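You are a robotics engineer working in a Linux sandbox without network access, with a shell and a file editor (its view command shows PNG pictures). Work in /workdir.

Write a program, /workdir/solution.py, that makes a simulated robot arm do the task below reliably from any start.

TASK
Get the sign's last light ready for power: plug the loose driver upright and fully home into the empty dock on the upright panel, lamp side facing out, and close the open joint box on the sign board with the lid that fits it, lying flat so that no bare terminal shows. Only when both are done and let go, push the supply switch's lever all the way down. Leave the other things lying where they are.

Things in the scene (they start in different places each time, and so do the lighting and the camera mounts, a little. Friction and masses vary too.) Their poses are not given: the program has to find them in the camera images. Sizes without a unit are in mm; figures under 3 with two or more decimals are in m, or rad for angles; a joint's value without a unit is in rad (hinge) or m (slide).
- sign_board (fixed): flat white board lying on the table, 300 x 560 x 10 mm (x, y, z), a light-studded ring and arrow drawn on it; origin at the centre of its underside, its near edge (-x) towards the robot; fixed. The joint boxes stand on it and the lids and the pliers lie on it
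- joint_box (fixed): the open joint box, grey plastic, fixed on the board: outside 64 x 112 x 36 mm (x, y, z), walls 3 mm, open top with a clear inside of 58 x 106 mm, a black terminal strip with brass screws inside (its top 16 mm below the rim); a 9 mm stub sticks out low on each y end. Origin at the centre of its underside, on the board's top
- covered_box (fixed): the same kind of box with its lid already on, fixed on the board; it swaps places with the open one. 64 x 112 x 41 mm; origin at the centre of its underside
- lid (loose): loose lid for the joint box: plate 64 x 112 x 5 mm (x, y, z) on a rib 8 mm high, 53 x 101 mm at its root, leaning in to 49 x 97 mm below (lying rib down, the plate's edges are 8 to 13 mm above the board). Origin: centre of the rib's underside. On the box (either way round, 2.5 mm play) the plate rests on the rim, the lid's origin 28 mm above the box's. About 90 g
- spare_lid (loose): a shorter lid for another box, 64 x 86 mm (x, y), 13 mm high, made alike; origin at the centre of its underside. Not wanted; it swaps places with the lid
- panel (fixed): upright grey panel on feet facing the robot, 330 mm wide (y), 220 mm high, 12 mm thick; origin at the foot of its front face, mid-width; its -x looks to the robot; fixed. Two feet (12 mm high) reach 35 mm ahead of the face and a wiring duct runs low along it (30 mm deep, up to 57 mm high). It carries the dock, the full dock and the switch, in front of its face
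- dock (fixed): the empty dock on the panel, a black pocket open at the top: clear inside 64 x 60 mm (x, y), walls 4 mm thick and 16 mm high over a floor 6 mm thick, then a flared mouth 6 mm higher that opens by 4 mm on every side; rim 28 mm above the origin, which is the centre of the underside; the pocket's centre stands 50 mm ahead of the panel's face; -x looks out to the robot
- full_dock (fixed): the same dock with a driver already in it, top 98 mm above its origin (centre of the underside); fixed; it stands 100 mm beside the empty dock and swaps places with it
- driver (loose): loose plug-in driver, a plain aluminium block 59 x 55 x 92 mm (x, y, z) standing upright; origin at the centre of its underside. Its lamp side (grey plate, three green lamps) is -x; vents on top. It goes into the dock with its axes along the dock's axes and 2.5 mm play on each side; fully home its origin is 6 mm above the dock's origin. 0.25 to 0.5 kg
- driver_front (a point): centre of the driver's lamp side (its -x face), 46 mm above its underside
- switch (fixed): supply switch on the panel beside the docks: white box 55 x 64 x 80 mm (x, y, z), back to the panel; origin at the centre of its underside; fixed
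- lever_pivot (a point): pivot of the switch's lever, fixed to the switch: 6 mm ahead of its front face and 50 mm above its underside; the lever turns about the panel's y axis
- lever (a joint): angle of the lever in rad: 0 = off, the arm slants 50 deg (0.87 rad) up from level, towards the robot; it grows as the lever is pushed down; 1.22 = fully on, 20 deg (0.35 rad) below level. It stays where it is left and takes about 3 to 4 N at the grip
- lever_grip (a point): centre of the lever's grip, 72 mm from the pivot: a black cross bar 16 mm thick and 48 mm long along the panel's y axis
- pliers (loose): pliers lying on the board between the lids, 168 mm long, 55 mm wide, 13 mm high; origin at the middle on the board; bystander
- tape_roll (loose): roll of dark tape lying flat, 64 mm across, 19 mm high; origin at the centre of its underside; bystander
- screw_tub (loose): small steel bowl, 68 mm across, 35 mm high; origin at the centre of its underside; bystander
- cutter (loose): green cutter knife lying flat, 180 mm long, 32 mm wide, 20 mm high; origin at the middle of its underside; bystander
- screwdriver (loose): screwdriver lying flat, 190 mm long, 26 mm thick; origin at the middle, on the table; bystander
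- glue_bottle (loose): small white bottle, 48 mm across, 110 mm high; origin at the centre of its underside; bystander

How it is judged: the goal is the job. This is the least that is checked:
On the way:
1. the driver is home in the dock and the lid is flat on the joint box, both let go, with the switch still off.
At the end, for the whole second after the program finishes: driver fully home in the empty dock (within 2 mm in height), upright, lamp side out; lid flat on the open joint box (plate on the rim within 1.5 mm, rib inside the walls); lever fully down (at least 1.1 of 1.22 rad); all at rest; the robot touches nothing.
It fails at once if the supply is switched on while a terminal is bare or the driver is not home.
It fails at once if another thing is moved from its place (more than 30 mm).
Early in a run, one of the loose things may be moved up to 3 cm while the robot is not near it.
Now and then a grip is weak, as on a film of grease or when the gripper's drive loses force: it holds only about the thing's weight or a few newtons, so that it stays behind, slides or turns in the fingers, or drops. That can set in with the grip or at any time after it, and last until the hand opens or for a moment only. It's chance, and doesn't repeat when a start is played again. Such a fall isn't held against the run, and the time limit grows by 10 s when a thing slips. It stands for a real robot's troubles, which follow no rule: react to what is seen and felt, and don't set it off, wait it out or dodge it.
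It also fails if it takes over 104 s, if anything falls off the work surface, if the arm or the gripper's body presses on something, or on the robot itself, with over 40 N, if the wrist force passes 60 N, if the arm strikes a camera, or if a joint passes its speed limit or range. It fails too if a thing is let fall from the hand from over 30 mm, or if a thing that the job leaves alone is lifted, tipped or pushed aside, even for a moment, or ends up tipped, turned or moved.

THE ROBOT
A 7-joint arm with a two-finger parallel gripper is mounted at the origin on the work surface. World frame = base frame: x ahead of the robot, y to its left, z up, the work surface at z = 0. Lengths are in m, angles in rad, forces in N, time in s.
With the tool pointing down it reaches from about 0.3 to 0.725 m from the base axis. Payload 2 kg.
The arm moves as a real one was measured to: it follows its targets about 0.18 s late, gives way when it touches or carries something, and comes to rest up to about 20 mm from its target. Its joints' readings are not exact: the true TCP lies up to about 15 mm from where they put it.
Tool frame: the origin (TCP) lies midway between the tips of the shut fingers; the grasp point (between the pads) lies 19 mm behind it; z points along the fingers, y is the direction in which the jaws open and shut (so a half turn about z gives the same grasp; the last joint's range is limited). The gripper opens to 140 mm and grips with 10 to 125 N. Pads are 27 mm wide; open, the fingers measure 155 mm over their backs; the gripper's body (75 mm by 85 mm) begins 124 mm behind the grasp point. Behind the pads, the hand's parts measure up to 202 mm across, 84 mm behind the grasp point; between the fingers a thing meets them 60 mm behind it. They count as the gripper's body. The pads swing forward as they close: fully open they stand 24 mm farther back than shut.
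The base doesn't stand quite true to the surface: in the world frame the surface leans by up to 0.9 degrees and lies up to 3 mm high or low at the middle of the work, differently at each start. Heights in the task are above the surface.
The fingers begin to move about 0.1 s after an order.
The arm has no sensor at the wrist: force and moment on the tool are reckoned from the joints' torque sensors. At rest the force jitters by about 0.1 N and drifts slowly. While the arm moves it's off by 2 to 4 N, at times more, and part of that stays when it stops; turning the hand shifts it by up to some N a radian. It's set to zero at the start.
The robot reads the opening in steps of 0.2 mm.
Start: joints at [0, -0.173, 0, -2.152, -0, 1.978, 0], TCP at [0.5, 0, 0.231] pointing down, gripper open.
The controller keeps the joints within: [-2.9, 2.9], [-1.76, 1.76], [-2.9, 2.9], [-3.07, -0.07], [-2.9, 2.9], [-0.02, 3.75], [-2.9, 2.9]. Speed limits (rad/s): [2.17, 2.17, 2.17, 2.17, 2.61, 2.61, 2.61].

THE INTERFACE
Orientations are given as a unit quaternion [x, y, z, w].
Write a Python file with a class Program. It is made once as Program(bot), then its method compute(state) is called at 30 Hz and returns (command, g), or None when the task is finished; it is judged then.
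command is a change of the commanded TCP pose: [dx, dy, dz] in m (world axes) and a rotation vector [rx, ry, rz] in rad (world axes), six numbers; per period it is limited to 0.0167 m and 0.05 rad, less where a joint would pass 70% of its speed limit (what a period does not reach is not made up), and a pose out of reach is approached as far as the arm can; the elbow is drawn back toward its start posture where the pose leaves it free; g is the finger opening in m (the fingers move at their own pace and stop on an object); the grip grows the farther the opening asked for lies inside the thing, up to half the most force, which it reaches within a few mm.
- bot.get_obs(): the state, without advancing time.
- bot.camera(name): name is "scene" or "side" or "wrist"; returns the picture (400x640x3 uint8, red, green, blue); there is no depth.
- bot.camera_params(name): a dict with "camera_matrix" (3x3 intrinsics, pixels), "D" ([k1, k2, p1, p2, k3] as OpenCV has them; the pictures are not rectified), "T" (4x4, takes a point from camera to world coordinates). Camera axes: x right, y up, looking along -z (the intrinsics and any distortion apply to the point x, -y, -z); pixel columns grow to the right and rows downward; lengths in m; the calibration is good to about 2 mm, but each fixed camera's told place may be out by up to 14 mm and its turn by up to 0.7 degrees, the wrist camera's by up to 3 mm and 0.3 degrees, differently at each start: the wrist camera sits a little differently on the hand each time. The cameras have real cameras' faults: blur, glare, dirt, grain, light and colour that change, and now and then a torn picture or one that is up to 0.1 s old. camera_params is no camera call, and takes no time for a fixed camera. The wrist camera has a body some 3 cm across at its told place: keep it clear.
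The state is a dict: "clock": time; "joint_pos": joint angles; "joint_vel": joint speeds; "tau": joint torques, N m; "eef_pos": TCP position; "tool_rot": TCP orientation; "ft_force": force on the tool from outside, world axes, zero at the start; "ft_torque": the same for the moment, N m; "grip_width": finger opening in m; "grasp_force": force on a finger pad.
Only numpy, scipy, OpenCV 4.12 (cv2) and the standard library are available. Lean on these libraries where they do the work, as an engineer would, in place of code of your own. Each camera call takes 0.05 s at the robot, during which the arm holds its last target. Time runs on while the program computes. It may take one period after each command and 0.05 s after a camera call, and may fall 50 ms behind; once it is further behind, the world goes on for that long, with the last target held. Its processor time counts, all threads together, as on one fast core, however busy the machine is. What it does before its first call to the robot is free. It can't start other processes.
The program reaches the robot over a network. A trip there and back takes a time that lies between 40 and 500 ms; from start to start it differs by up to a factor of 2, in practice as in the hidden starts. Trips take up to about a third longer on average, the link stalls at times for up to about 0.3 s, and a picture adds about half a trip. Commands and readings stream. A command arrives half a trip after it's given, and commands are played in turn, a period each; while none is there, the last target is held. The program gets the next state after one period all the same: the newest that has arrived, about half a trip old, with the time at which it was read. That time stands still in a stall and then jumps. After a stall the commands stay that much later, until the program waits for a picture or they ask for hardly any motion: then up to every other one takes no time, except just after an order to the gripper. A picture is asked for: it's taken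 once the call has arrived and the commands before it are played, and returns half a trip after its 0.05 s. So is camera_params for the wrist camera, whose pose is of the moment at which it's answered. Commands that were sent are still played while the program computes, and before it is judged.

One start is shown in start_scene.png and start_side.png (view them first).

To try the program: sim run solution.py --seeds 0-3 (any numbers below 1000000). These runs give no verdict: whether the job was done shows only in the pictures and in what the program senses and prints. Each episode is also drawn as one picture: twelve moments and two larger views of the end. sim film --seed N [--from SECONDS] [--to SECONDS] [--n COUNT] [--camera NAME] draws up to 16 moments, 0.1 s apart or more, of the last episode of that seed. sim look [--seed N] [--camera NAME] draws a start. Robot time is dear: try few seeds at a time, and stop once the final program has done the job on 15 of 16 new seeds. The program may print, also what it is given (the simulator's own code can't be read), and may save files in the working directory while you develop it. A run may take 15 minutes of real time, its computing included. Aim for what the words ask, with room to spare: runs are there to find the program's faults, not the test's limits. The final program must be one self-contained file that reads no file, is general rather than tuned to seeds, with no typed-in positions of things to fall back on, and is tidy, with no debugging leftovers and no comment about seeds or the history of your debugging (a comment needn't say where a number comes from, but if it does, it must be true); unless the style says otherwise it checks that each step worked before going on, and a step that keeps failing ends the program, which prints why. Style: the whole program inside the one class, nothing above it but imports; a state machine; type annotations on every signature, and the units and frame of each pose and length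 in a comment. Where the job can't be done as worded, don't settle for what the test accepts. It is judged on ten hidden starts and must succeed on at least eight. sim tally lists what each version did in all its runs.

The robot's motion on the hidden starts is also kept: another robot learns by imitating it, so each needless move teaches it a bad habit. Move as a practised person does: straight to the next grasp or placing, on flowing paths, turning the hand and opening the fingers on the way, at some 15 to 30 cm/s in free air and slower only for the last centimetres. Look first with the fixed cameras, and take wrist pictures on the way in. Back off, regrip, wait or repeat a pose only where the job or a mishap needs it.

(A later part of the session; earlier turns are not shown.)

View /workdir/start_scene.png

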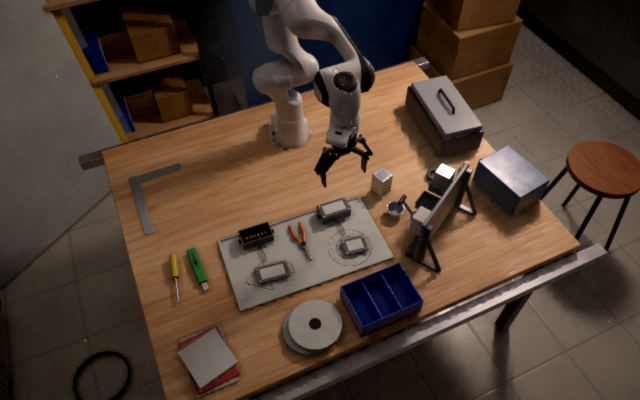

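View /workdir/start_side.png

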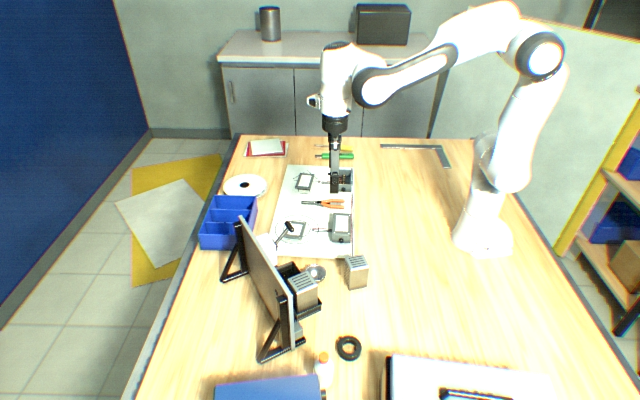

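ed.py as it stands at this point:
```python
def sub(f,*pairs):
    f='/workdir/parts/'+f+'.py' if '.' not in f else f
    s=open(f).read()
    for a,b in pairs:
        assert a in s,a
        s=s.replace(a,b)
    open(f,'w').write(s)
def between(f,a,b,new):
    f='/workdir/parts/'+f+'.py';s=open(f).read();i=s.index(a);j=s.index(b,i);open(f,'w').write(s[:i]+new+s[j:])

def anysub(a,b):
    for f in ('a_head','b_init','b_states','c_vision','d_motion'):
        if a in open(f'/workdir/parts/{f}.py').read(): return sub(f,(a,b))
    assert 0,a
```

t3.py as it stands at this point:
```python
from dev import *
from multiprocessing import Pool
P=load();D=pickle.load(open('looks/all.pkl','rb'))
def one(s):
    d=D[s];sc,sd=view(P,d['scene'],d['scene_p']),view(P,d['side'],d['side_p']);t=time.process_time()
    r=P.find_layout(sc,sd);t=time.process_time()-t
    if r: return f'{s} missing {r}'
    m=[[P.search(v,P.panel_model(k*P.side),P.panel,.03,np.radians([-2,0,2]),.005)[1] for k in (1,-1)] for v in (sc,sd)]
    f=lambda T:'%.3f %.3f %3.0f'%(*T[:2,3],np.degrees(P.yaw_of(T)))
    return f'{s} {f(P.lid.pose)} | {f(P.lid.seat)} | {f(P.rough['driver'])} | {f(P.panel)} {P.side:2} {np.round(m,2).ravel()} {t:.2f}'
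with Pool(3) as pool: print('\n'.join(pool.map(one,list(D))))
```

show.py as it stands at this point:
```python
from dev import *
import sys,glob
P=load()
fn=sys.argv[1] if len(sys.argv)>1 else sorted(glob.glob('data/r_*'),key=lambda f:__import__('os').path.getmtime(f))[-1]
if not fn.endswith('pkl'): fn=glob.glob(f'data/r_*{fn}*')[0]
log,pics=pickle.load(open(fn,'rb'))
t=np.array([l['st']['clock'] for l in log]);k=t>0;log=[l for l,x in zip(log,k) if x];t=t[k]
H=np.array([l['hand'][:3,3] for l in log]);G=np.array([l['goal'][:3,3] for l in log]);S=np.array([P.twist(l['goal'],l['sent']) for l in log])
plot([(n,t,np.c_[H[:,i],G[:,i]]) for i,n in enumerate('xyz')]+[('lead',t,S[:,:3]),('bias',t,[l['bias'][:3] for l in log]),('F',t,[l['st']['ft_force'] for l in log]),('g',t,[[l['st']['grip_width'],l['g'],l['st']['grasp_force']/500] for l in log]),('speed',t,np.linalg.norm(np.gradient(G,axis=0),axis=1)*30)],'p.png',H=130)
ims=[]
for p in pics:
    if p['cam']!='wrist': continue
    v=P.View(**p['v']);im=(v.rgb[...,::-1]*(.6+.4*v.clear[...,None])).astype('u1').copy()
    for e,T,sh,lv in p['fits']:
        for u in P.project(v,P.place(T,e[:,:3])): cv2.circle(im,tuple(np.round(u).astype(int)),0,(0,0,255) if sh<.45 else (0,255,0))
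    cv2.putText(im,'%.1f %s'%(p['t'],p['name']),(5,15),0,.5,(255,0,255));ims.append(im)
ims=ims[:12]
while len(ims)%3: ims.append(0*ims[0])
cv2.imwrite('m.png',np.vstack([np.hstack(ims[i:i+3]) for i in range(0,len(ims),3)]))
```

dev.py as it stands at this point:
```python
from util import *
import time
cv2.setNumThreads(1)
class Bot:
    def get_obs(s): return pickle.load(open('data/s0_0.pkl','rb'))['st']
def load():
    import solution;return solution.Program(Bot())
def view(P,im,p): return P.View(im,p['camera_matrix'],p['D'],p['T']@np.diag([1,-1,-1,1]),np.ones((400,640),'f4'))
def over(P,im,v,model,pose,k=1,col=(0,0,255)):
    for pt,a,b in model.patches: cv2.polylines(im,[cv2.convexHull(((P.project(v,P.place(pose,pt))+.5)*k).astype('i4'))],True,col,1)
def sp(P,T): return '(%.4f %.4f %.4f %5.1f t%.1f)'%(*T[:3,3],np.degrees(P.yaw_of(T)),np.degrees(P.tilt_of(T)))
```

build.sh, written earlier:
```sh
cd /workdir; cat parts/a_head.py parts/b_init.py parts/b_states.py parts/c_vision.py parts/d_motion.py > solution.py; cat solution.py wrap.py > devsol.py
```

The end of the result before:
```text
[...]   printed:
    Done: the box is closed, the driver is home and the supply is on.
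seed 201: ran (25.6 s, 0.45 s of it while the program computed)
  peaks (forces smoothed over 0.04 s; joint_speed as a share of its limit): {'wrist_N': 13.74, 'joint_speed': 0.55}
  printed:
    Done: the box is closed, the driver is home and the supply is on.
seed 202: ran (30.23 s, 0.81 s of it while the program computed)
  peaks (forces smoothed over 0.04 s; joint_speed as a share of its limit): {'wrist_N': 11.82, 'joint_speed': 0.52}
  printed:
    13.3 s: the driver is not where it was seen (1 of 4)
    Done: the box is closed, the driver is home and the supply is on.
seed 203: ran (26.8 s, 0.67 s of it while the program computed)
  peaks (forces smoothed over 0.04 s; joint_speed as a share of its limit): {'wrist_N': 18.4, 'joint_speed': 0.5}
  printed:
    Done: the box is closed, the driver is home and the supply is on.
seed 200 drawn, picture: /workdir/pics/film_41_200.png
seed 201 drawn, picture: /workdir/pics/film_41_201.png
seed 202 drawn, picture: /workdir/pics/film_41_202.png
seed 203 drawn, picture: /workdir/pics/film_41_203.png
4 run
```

```bash
cd /workdir && cat > ends.py <<'E'
import cv2,sys,glob,numpy as np,os
ims=[]
for s in sys.argv[1:]:
    f=max(glob.glob(f'pics/film_*_{s}.png'),key=os.path.getmtime);im=cv2.imread(f)
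    c=cv2.resize(im[800:1125,720:1020],None,fx=1.6,fy=1.6,interpolation=cv2.INTER_CUBIC);w=cv2.resize(im[675:,:600],(480,360))
    o=np.vstack([c,w]);cv2.putText(o,s,(5,25),0,.8,(255,0,255),2);ims.append(o)
cv2.imwrite('e.png',np.hstack(ims))
E
python3 ends.py 200 201 202 203; sim film --seed 202 --from 12.4 --to 15.4 --n 6 --camera wrist
```

View /workdir/e.png

```text
picture: /workdir/pics/part_5_202.png
```

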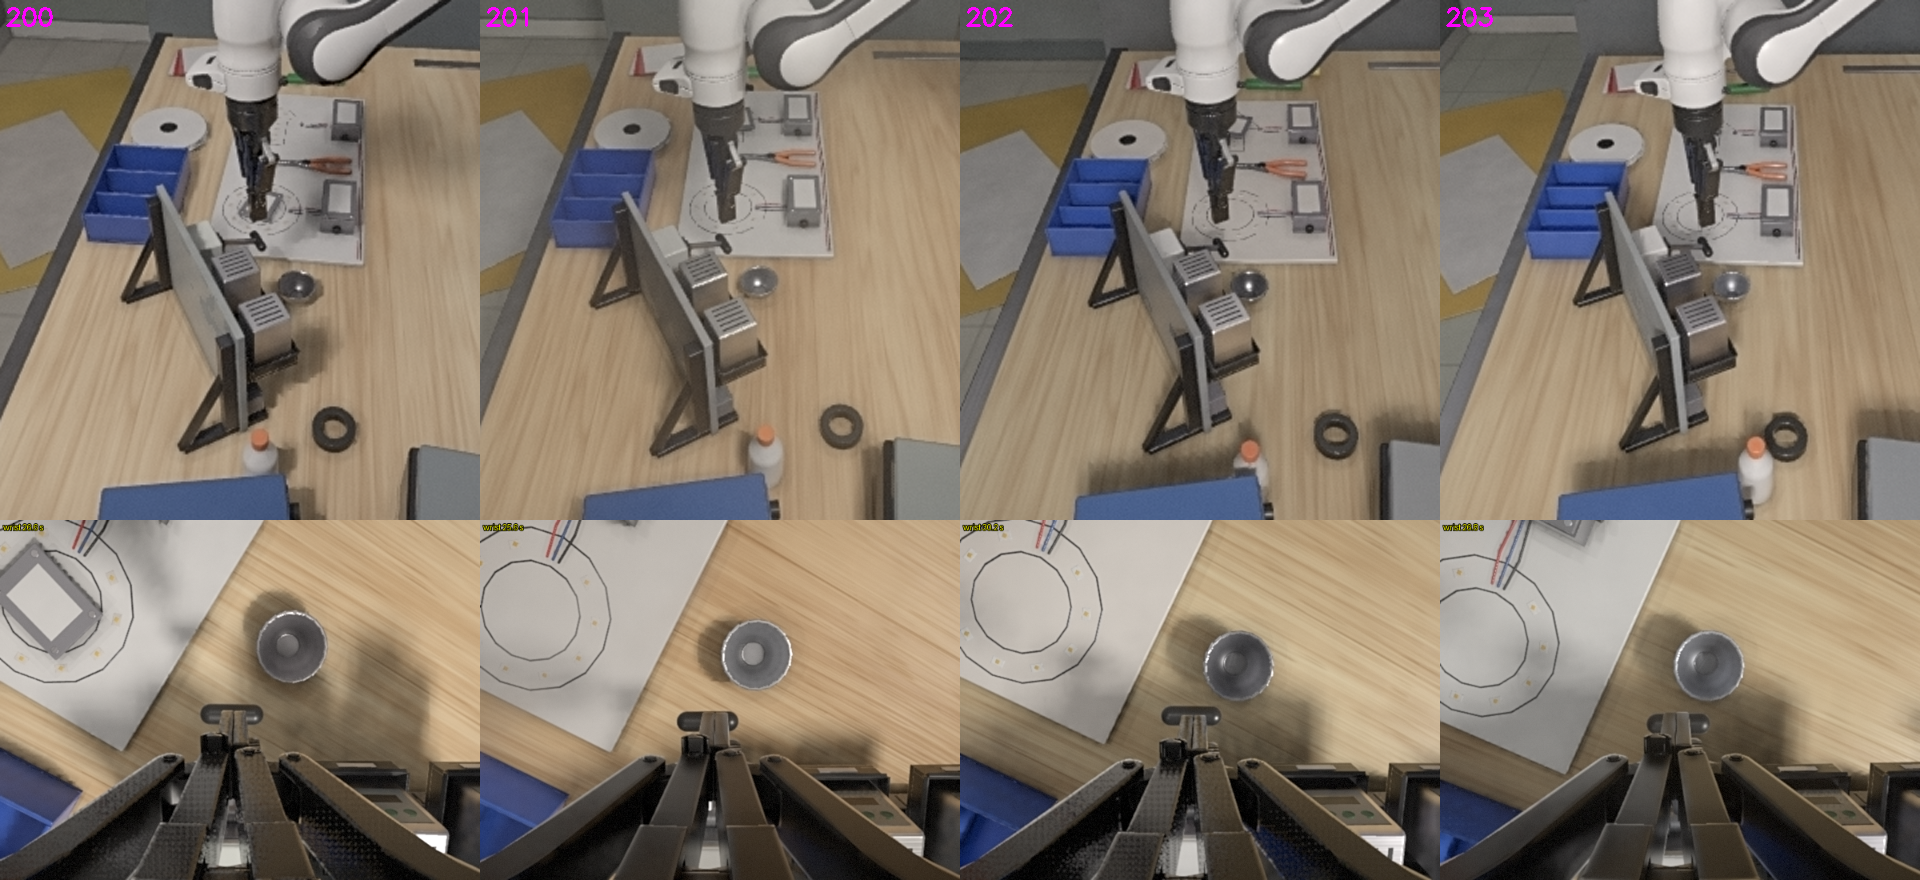

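View /workdir/pics/part_5_202.png

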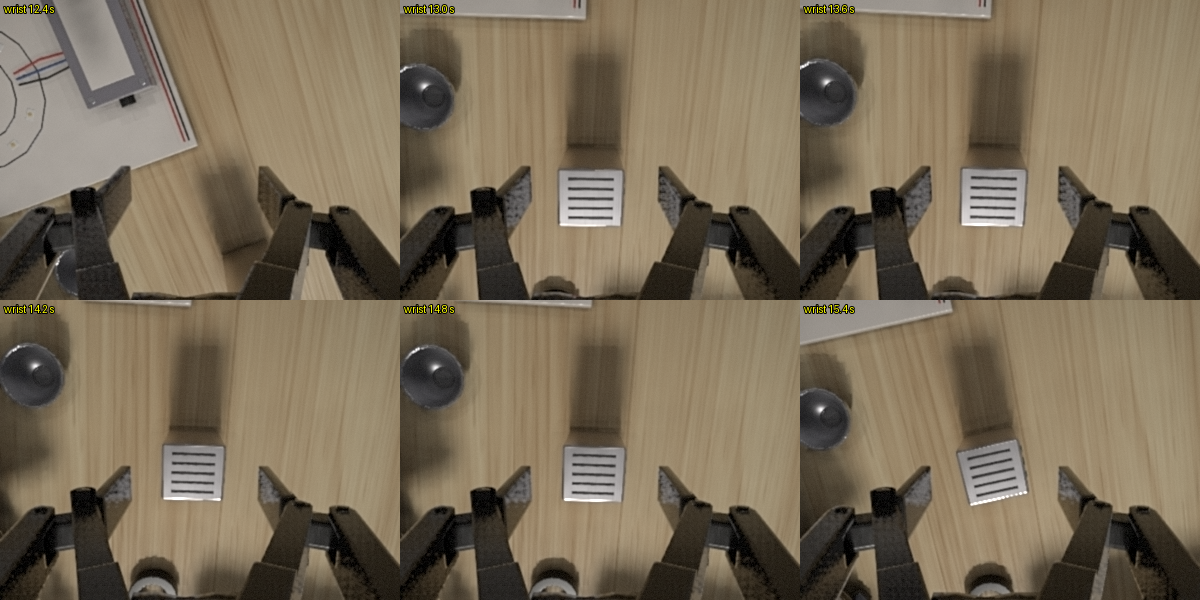

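```bash
cd /workdir && cat > e11.py <<'E'
from ed import *
anysub('''    def facing(self, pose: np.ndarray, yaw: float) -> np.ndarray:
        """The pose or its half turn, whichever is nearer to the given yaw."""
        return pose if np.cos(self.yaw_of(pose) - yaw) >= 0 else pose @ self.pose(yaw=np.pi)
''','''    def facing(self, pose: np.ndarray, yaw: float, step: float = np.pi) -> np.ndarray:
        """The pose, turned by whole steps about its z to come nearest to the given yaw."""
        return pose @ self.pose(yaw=step * round((yaw - self.yaw_of(pose)) / step))
''')
anysub('''        return pose if score > 0.45 else None
''','''        if score < 0.45:
            return None
        # From afar its top looks square: take the quarter turn that is handiest for the arm.
        return self.facing(pose, np.arctan2(pose[1, 3], pose[0, 3]) / 2, np.pi / 2)
''')
anysub('''        options, turns = [], np.radians(np.arange(-15, 16, 3))
''','''        options, turns = [], np.radians(np.arange(-15, 16, 3))
        allowed = partial(self.on_table, radius=0.8)
''')
anysub("0.008, partial(self.on_table, radius=0.8)):","0.008, allowed):")
anysub('''        view = self.View(rgb, self.wrist["camera_matrix"], self.wrist["D"], hand @ self.wrist["T"], np.ones(rgb.shape[:2], np.float32))
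''','''        clear = np.ones(rgb.shape[:2], np.float32)
        view = self.View(rgb, self.wrist["camera_matrix"], self.wrist["D"], hand @ self.wrist["T"], clear)
''')
E
python3 e11.py; sh build.sh; OMP_NUM_THREADS=1 python3 t3.py | awk '{printf "%s ",$12}'; echo; sim run solution.py --seeds 300-303; python3 ends.py 300 301 302 303
```

View /workdir/e.png

```text
16 4 16 44 16 12 6 16 24 20 48 24 12 20 12 16 40 24 4 6 42 10 12 10 10 6 30 20 40 12 12 12 40 40 10 24 16 0 24 44 36 22 40 -8 20 46 28 16 
seed 300: ran (26.61 s, 0.53 s of it while the program computed)
  peaks (forces smoothed over 0.04 s; joint_speed as a share of its limit): {'wrist_N': 14.1, 'joint_speed': 0.51}
  printed:
    Done: the box is closed, the driver is home and the supply is on.
seed 301: ran (28.0 s, 0.5 s of it while the program computed)
  peaks (forces smoothed over 0.04 s; joint_speed as a share of its limit): {'wrist_N': 15.74, 'joint_speed': 0.51}
  printed:
    Done: the box is closed, the driver is home and the supply is on.
seed 302: ran (29.72 s, 0.96 s of it while the program computed)
  peaks (forces smoothed over 0.04 s; joint_speed as a share of its limit): {'wrist_N': 10.69, 'joint_speed': 0.53}
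  printed:
    13.8 s: the driver has slipped out of the hand (1 of 4)
    Done: the box is closed, the driver is home and the supply is on.
seed 303: ran (28.48 s, 0.92 s of it while the program computed)
  peaks (forces smoothed over 0.04 s; joint_speed as a share of its limit): {'wrist_N': 14.98, 'joint_speed': 0.51}
  printed:
    3.2 s: the lid is not where it was seen (1 of 4)
    Done: the box is closed, the driver is home and the supply is on.
seed 300 drawn, picture: /workdir/pics/film_45_300.png
seed 301 drawn, picture: /workdir/pics/film_45_301.png
seed 302 drawn, picture: /workdir/pics/film_45_302.png
seed 303 drawn, picture: /workdir/pics/film_45_303.png
4 run
```

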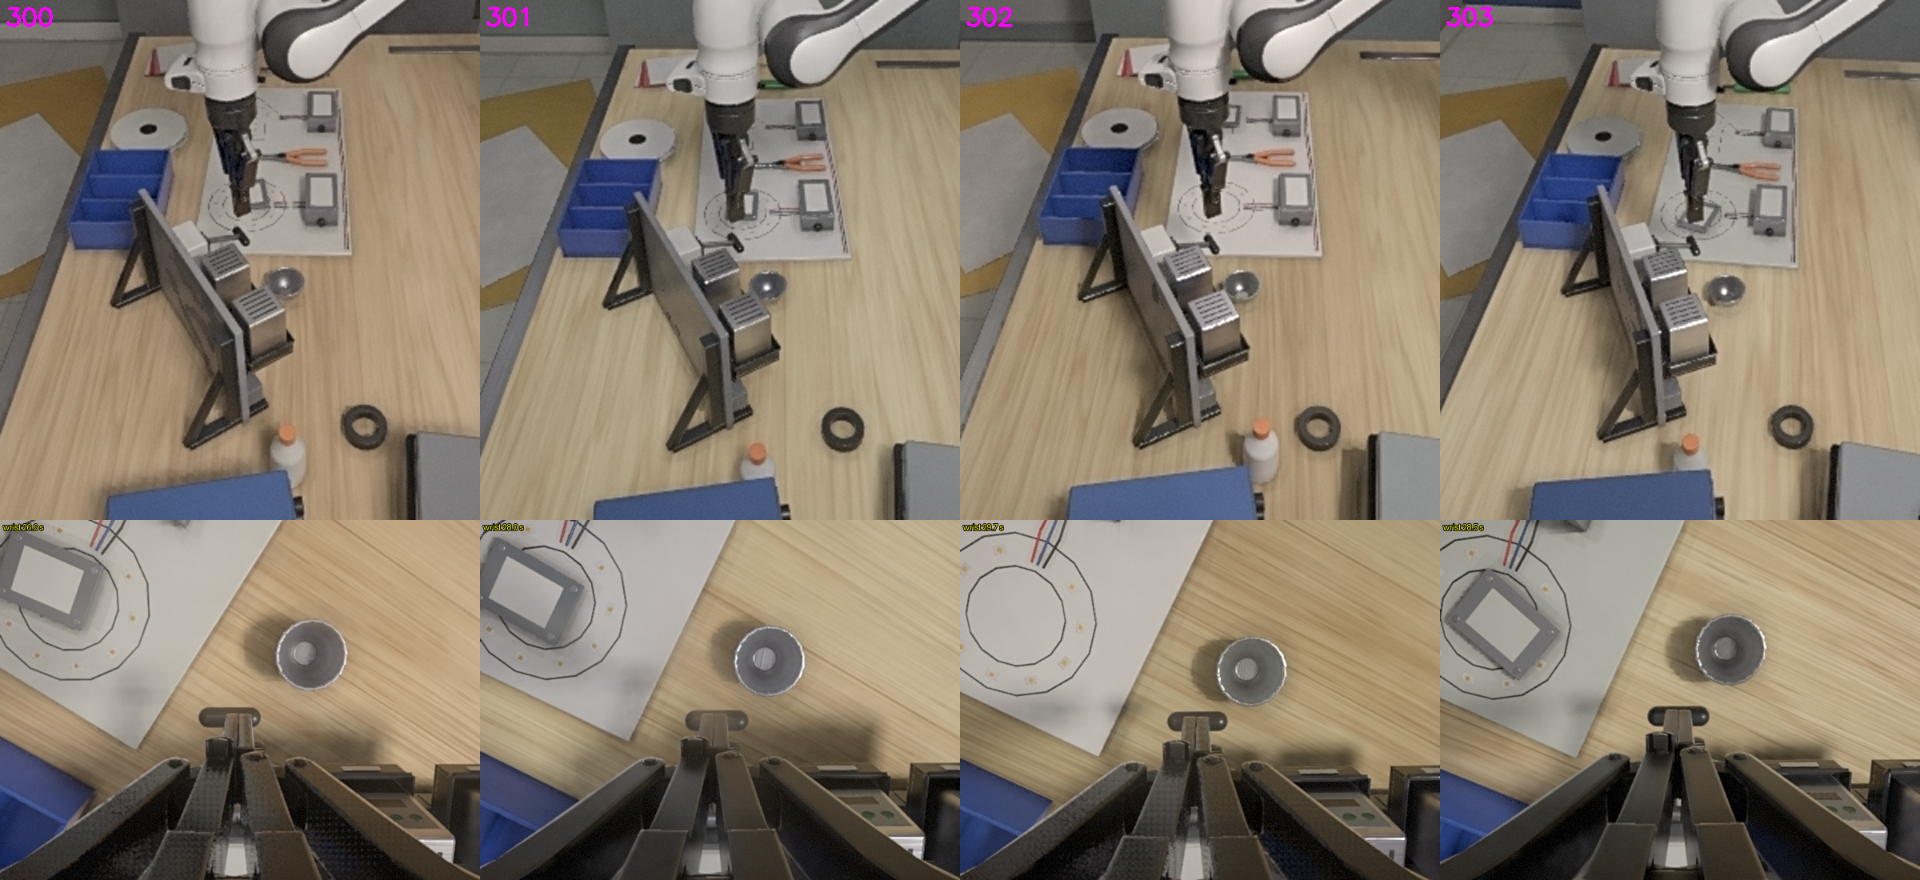

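```bash
cd /workdir && sim film --seed 303 --from 2.6 --to 5.6 --n 6 --camera wrist; cp $(ls -t pics/part_*_303.png | head -1) m.png
```

View /workdir/m.png

```text
picture: /workdir/pics/part_6_303.png
```

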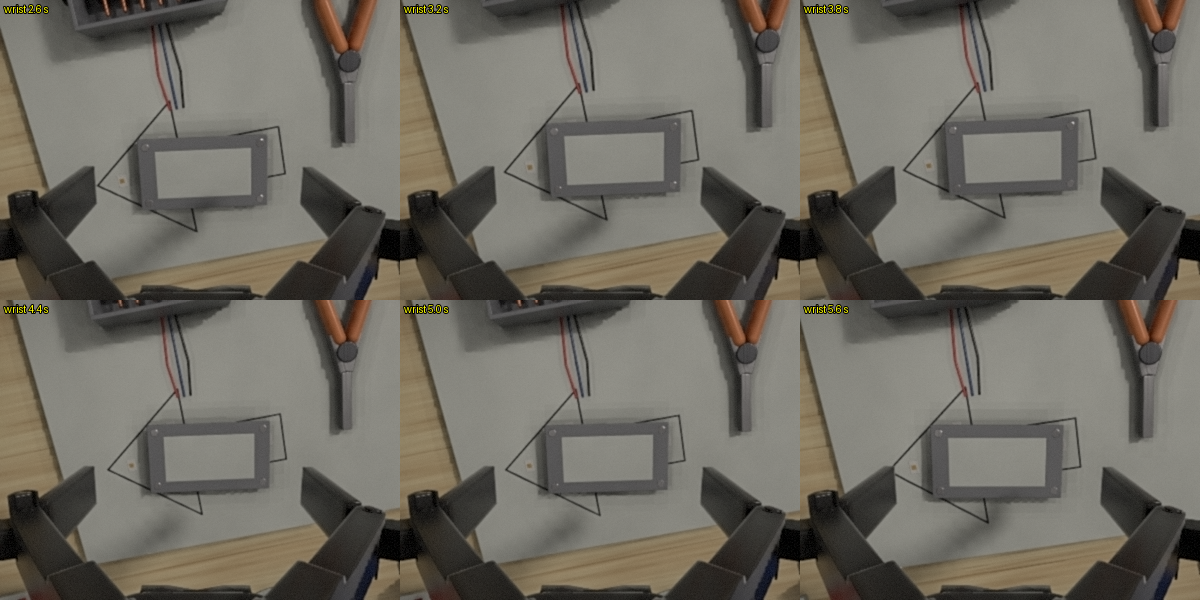

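```bash
cd /workdir && (cat devsol.py; cat <<'E'

_L=Program
class Program(_L):
    def compute(s,st):
        r=super().compute(st)
        if s.name.startswith(('grasp','recover')): s.dead=True; s._save(); return None
        return r
E
) > short.py; sim run short.py --seeds 303; python3 show.py; python3 - <<'E'
from dev import *
import glob,os
P=load();log,pics=pickle.load(open(max(glob.glob('data/r_*'),key=os.path.getmtime),'rb'));p=pics[-1]
for e,T,sh,lv in p['fits']: print(len(e),sh,((np.linalg.inv(p['hand'])@T)[:3,3]*1e3).round(1),np.degrees(P.yaw_of(T)))
E
```

View /workdir/m.png

```text
seed 303: ran (4.72 s, 0.43 s of it while the program computed)
  peaks (forces smoothed over 0.04 s; joint_speed as a share of its limit): {'wrist_N': 1.8, 'joint_speed': 0.27}
  printed:
    LOG data/r_309554715.pkl
    lag 10 lid (596.0 -342.0 10.0 y-13.0 t0.0) box (436.0 -354.0 38.0 y-2.0 t0.0) drv (435.6 204.8 0.0 y18.0 t0.0) dock (588.7 351.0 101.0 y23.9 t0.0) 1
       rebase err [ 5.6 -2.2 -0.4] bias [-0.1 -0.4 -0.3] [0.3 0.  0. ]
       camera [-1.9  0.1 -0.1]
      3.1 sight:lid fit n224 (602.0 -330.8 13.3 y-10.5 t0.6) sh 0.61 inhand (-3.4 13.7 -51.0 y2.5 t1.5) 
seed 303 drawn, picture: /workdir/pics/film_46_303.png
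1 run
62 0.5 [-2.1  0.1 -0.2] -13.052051927435503
62 0.47058823529411764 [-2.   0.1 -0.3] -13.073503183042247
62 0.5882352941176471 [-1.9  0.1 -0.1] -13.213741432043042
62 0.5294117647058824 [-2.   0.1 -0.2] -13.227370873614714
224 0.6111111111111112 [ -3.4  13.7 -51. ] -10.48605235496817
```

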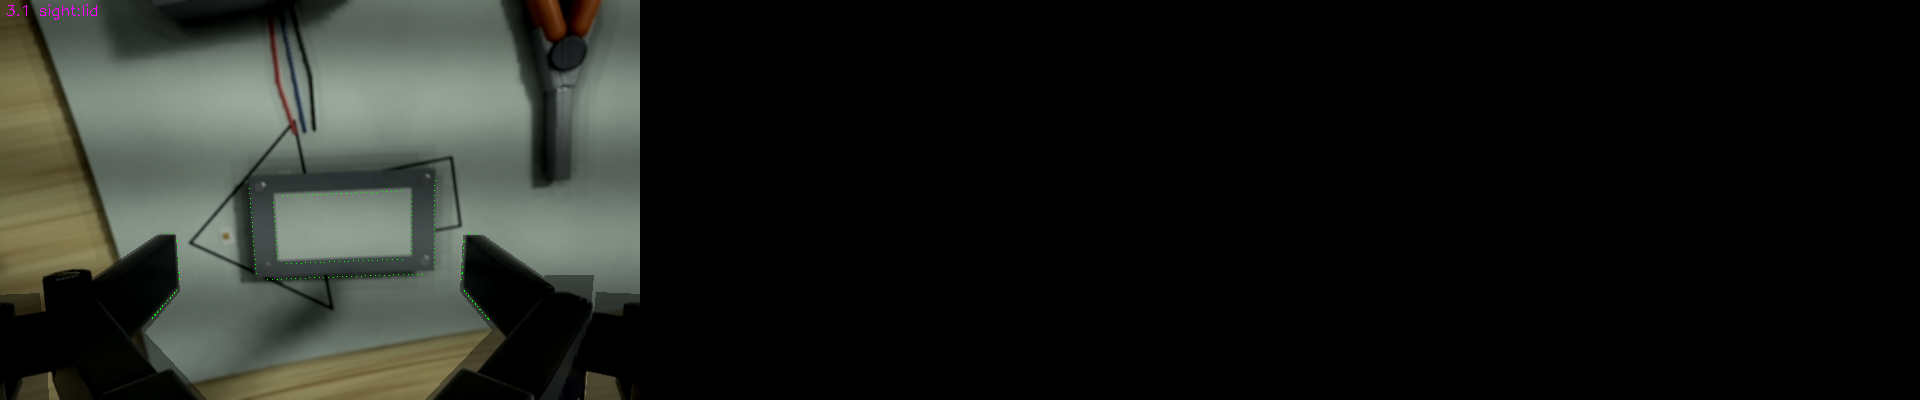

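```bash
cd /workdir && cat > c11.py <<'E'
from dev import *
import glob,os
from dataclasses import replace
from multiprocessing import Pool
P=load();rad=np.radians;J=P.lid;L=replace(J.model,edges=P.label_edges())
def one(fn):
    rng=np.random.default_rng(0);log,pics=pickle.load(open(fn,'rb'));out=[];seen=set()
    for p in pics:
        if p['cam']!='wrist' or not p['name'].endswith('lid') or p['name'] in seen: continue
        seen.add(p['name']);fs=[f for f in p['fits'] if len(f[0]) in (148,224) and f[2]>.44]
        if not fs or ('198314100' in fn and p['name'][:5]=='carry'): continue
        v=P.View(**p['v']);held=p['name'][:5]=='carry'
        if held: cv2.rectangle(v.clear,(205,190),(435,330),1,-1)
        T=P.upright(max(fs,key=lambda f:f[2])[1]);R=[[],[]]
        for i in range(8):
            g=P.pose(*rng.uniform(-.002,.002,2),rng.uniform(-.003,.003) if held else rng.uniform(-.008,.003))@T@P.pose(yaw=rad(rng.uniform(-1,1) if held else rng.uniform(-8,8)))
            s=g if held else P.search(v,J.model,g,.02,rad(np.arange(-10,11,5)),J.cell)[0]
            a=P.fit(v,J.model,s,J.lean);b=P.fit(v,J.model,P.fit(v,L,s,J.lean,(7,4,2.5))[0],J.lean,(2.5,2,2))
            for r,x in zip(R,(a,b)): r.append(np.r_[(np.linalg.inv(T)@x[0])[:3,3]*1e3,x[1]])
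        out.append('%s %s '%(fn[-10:-4],p['name'][:5])+' | '.join('%s sd %.1f sh %.2f'%(np.median(r,0)[:3].round(1),np.std(r,0)[:3].max(),np.min(r,0)[3]) for r in R))
    return '\n'.join(out)
with Pool(4) as pool: print('\n'.join(pool.map(one,sorted(glob.glob('data/r_*'),key=os.path.getmtime)[3:])))
E
OMP_NUM_THREADS=1 python3 c11.py
```

```text
015784 sight [-0.1  0.1  0.2] sd 0.0 sh 0.77 | [-0.1  0.1  0.2] sd 0.1 sh 0.77
015784 carry [ 0.1  0.  -0.2] sd 0.0 sh 0.82 | [ 0.2  0.  -0.3] sd 0.0 sh 0.82
015784 check [-0.4  0.3  0.9] sd 0.0 sh 0.69 | [-0.4  0.3  0.8] sd 0.0 sh 0.68
016339 sight [-0.   0.   0.1] sd 0.0 sh 0.78 | [-0.   0.   0.1] sd 0.0 sh 0.79
016339 carry [ 0.1  0.  -0.1] sd 0.0 sh 0.78 | [ 0.1  0.  -0.1] sd 0.0 sh 0.78
016339 check [ 0.2  0.4 -0.5] sd 0.0 sh 0.67 | [ 0.2  0.4 -0.5] sd 0.0 sh 0.67
470499 sight [ 1.  -3.5 -0. ] sd 0.0 sh 0.61 | [ 1.  -3.5 -0. ] sd 0.0 sh 0.61
470499 carry [0.2 0.2 0. ] sd 0.2 sh 0.77 | [ 0.1  0.2 -0.4] sd 0.0 sh 0.84
470499 check [ 0.6 -0.2 -1.5] sd 0.1 sh 0.64 | [ 0.3 -0.2 -0.9] sd 0.0 sh 0.72
470488 sight [ 1.5 -0.8 -0.6] sd 0.0 sh 0.79 | [ 1.5 -0.8 -0.6] sd 0.0 sh 0.79
470488 carry [ 0.4 -0.3 -3.2] sd 0.0 sh 0.78 | [ 0.4 -0.3 -3.2] sd 0.0 sh 0.77
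470488 check [ 0.1  0.1 -0.2] sd 0.0 sh 0.73 | [ 0.1  0.1 -0.1] sd 0.0 sh 0.73
471582 sight [ 1.2 -0.9  1.8] sd 0.0 sh 0.79 | [ 1.2 -0.9  1.8] sd 0.0 sh 0.79
471582 carry [ 0.6  0.2 -1.3] sd 0.0 sh 0.53 | [ 0.4  0.2 -1. ] sd 0.0 sh 0.56
471582 check [-0.   0.1  0. ] sd 0.0 sh 0.73 | [-0.   0.1  0.1] sd 0.0 sh 0.73
470797 sight [-0.6 -1.5  1.5] sd 0.0 sh 0.77 | [-0.6 -1.5  1.5] sd 0.0 sh 0.77
470797 recov [-0.   0.   0.1] sd 0.0 sh 0.79 | [-0.   0.   0.1] sd 0.0 sh 0.79
470797 carry [ 0.2  0.1 -0.4] sd 0.0 sh 0.85 | [ 0.2  0.1 -0.4] sd 0.0 sh 0.85
470797 check [-0.1  0.1  0. ] sd 0.0 sh 0.73 | [-0.1  0.1  0. ] sd 0.0 sh 0.73
890095 sight [-0.1 -0.6  2. ] sd 0.0 sh 0.76 | [-0.1 -0.6  2. ] sd 0.0 sh 0.76
890095 carry [ 0. -0. -0.] sd 0.0 sh 0.90 | [ 0. -0. -0.] sd 0.0 sh 0.90
890095 check [ 0.   0.  -0.1] sd 0.0 sh 0.74 | [ 0.1  0.  -0.1] sd 0.0 sh 0.74
890746 sight [-0.2 -2.4  1.1] sd 0.0 sh 0.80 | [-0.2 -2.4  1.1] sd 0.0 sh 0.79
890746 carry [ 0.  0. -0.] sd 0.0 sh 0.86 | [ 0. -0. -0.] sd 0.0 sh 0.86
890746 check [ 0.  0. -0.] sd 0.0 sh 0.73 | [ 0.  0. -0.] sd 0.0 sh 0.73
890321 sight [ 0.3 -2.4  0.6] sd 0.0 sh 0.76 | [ 0.3 -2.4  0.6] sd 0.0 sh 0.76
890321 carry [-0.  0.  0.] sd 0.0 sh 0.90 | [-0.  0.  0.] sd 0.0 sh 0.90
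890321 check [-0.1  0.   0.1] sd 0.0 sh 0.70 | [-0.   0.   0.1] sd 0.0 sh 0.69
979433 sight [-1.3 -2.   1.7] sd 0.0 sh 0.77 | [-1.3 -2.   1.7] sd 0.0 sh 0.77
979433 carry [ 0.1  0.  -0.2] sd 0.0 sh 0.87 | [ 0.1  0.  -0.2] sd 0.0 sh 0.87
979433 check [-0.1  0.  -0. ] sd 0.0 sh 0.73 | [-0.1  0.  -0. ] sd 0.0 sh 0.73
936917 sight [-0. -0.  0.] sd 0.0 sh 0.79 | [-0. -0.  0.] sd 0.0 sh 0.79
936917 carry [ 0.  0. -0.] sd 0.0 sh 0.82 | [ 0.   0.  -0.1] sd 0.0 sh 0.82
936917 check [-0.   0.   0.1] sd 0.0 sh 0.81 | [ 0.   0.  -0.1] sd 0.0 sh 0.79
886113 sight [ 1.1 -3.6 -0.8] sd 0.0 sh 0.78 | [ 1.1 -3.6 -0.8] sd 0.0 sh 0.78
886113 carry [-0.  0.  0.] sd 0.0 sh 0.87 | [-0.  0.  0.] sd 0.0 sh 0.87
886113 check [-0.  0. -0.] sd 0.0 sh 0.82 | [-0.1  0.   0.1] sd 0.0 sh 0.82
886295 sight [-0.8 -0.2  0.8] sd 0.0 sh 0.78 | [-0.8 -0.3  0.7] sd 0.0 sh 0.77
886295 carry [ 0.1 -0.  -0.1] sd 0.0 sh 0.82 | [-0.3  0.1  2.3] sd 0.0 sh 0.75
886295 check [-0.   0.   0.1] sd 0.0 sh 0.73 | [-0.   0.   0.1] sd 0.0 sh 0.73
032831 sight [-0.6  0.3  0.9] sd 0.0 sh 0.74 | [-0.6  0.3  0.9] sd 0.0 sh 0.74
032831 carry [ 0.   0.  -0.1] sd 0.0 sh 0.81 | [ 0.  -0.  -0.1] sd 0.0 sh 0.80
032831 check [ 0.   0.  -0.1] sd 0.0 sh 0.73 | [ 0.2  0.  -0.3] sd 0.0 sh 0.73
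032831 recov [-0.  0. -0.] sd 0.0 sh 0.80 | [ 0.1  0.  -0.2] sd 0.0 sh 0.80
651167 sight [ 0.8 -0.7  1.4] sd 0.1 sh 0.63 | [ 0.9 -0.8  1.1] sd 0.2 sh 0.63
651167 carry [ 0.  0. -0.] sd 0.0 sh 0.84 | [ 0.   0.  -0.1] sd 0.0 sh 0.82
651167 check [-0.1  0.   0.1] sd 0.0 sh 0.79 | [-0.1  0.1  0.1] sd 0.0 sh 0.79
309820 sight [-0.  0.  0.] sd 0.0 sh 0.72 | [ 0.  -0.  -0.1] sd 0.0 sh 0.70
309820 recov [-0.  0. -0.] sd 0.0 sh 0.79 | [ 0. -0. -0.] sd 0.0 sh 0.80
314100 sight [ 1.3 -1.8  1.2] sd 0.0 sh 0.79 | [ 1.4 -1.8  1.2] sd 0.0 sh 0.78
314100 recov [ 0.  0. -0.] sd 0.0 sh 0.79 | [-0. -0.  0.] sd 0.0 sh 0.79
314100 check [ 0.   0.1 -0.1] sd 0.0 sh 0.77 | [ 0.1  0.1 -0.1] sd 0.0 sh 0.77
261485 sight [-0.5 -4.3  1.7] sd 0.0 sh 0.74 | [-0.5 -4.3  1.6] sd 0.0 sh 0.73
261485 carry [-0.   0.1 -0.5] sd 0.0 sh 0.83 | [-0.   0.1 -0.5] sd 0.0 sh 0.83
261485 check [-0.   0.   0.1] sd 0.0 sh 0.62 | [-0.1  0.   0.1] sd 0.0 sh 0.66
261485 recov [-0.9  0.1 -2.4] sd 0.0 sh 0.66 | [-0.8  0.1 -2.5] sd 0.1 sh 0.64
380679 sight [ 1.4 -1.   1.7] sd 0.0 sh 0.77 | [ 1.4 -1.   1.7] sd 0.0 sh 0.77
380679 carry [ 0.1 -0.  -0.1] sd 0.0 sh 0.86 | [ 0.1 -0.  -0.2] sd 0.0 sh 0.86
380679 check [-0.1  0.   0.1] sd 0.0 sh 0.67 | [-0.   0.   0.1] sd 0.0 sh 0.66
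384124 sight [-2.2 -1.8  1.9] sd 0.0 sh 0.78 | [-2.2 -1.8  1.9] sd 0.0 sh 0.78
384124 recov [ 0. -0.  0.] sd 0.0 sh 0.77 | [ 0. -0. -0.] sd 0.0 sh 0.77
384124 carry [ 0.   0.  -0.1] sd 0.0 sh 0.92 | [ 0.1  0.  -0.1] sd 0.0 sh 0.92
384124 check [-0. -0.  0.] sd 0.0 sh 0.77 | [-0. -0.  0.] sd 0.0 sh 0.77
593931 sight [ 1.3 -1.   1.7] sd 0.0 sh 0.77 | [ 1.4 -1.   1.6] sd 0.0 sh 0.77
593931 carry [ 0.1  0.  -0.2] sd 0.0 sh 0.82 | [ 0.1  0.  -0.2] sd 0.0 sh 0.82
593931 check [-0.1  0.   0.1] sd 0.0 sh 0.71 | [-0.1  0.1  0.2] sd 0.0 sh 0.74
554715 sight [-1.9  0.2 -0.1] sd 0.1 sh 0.51 | [-1.9  0.2 -0.3] sd 0.0 sh 0.76
```

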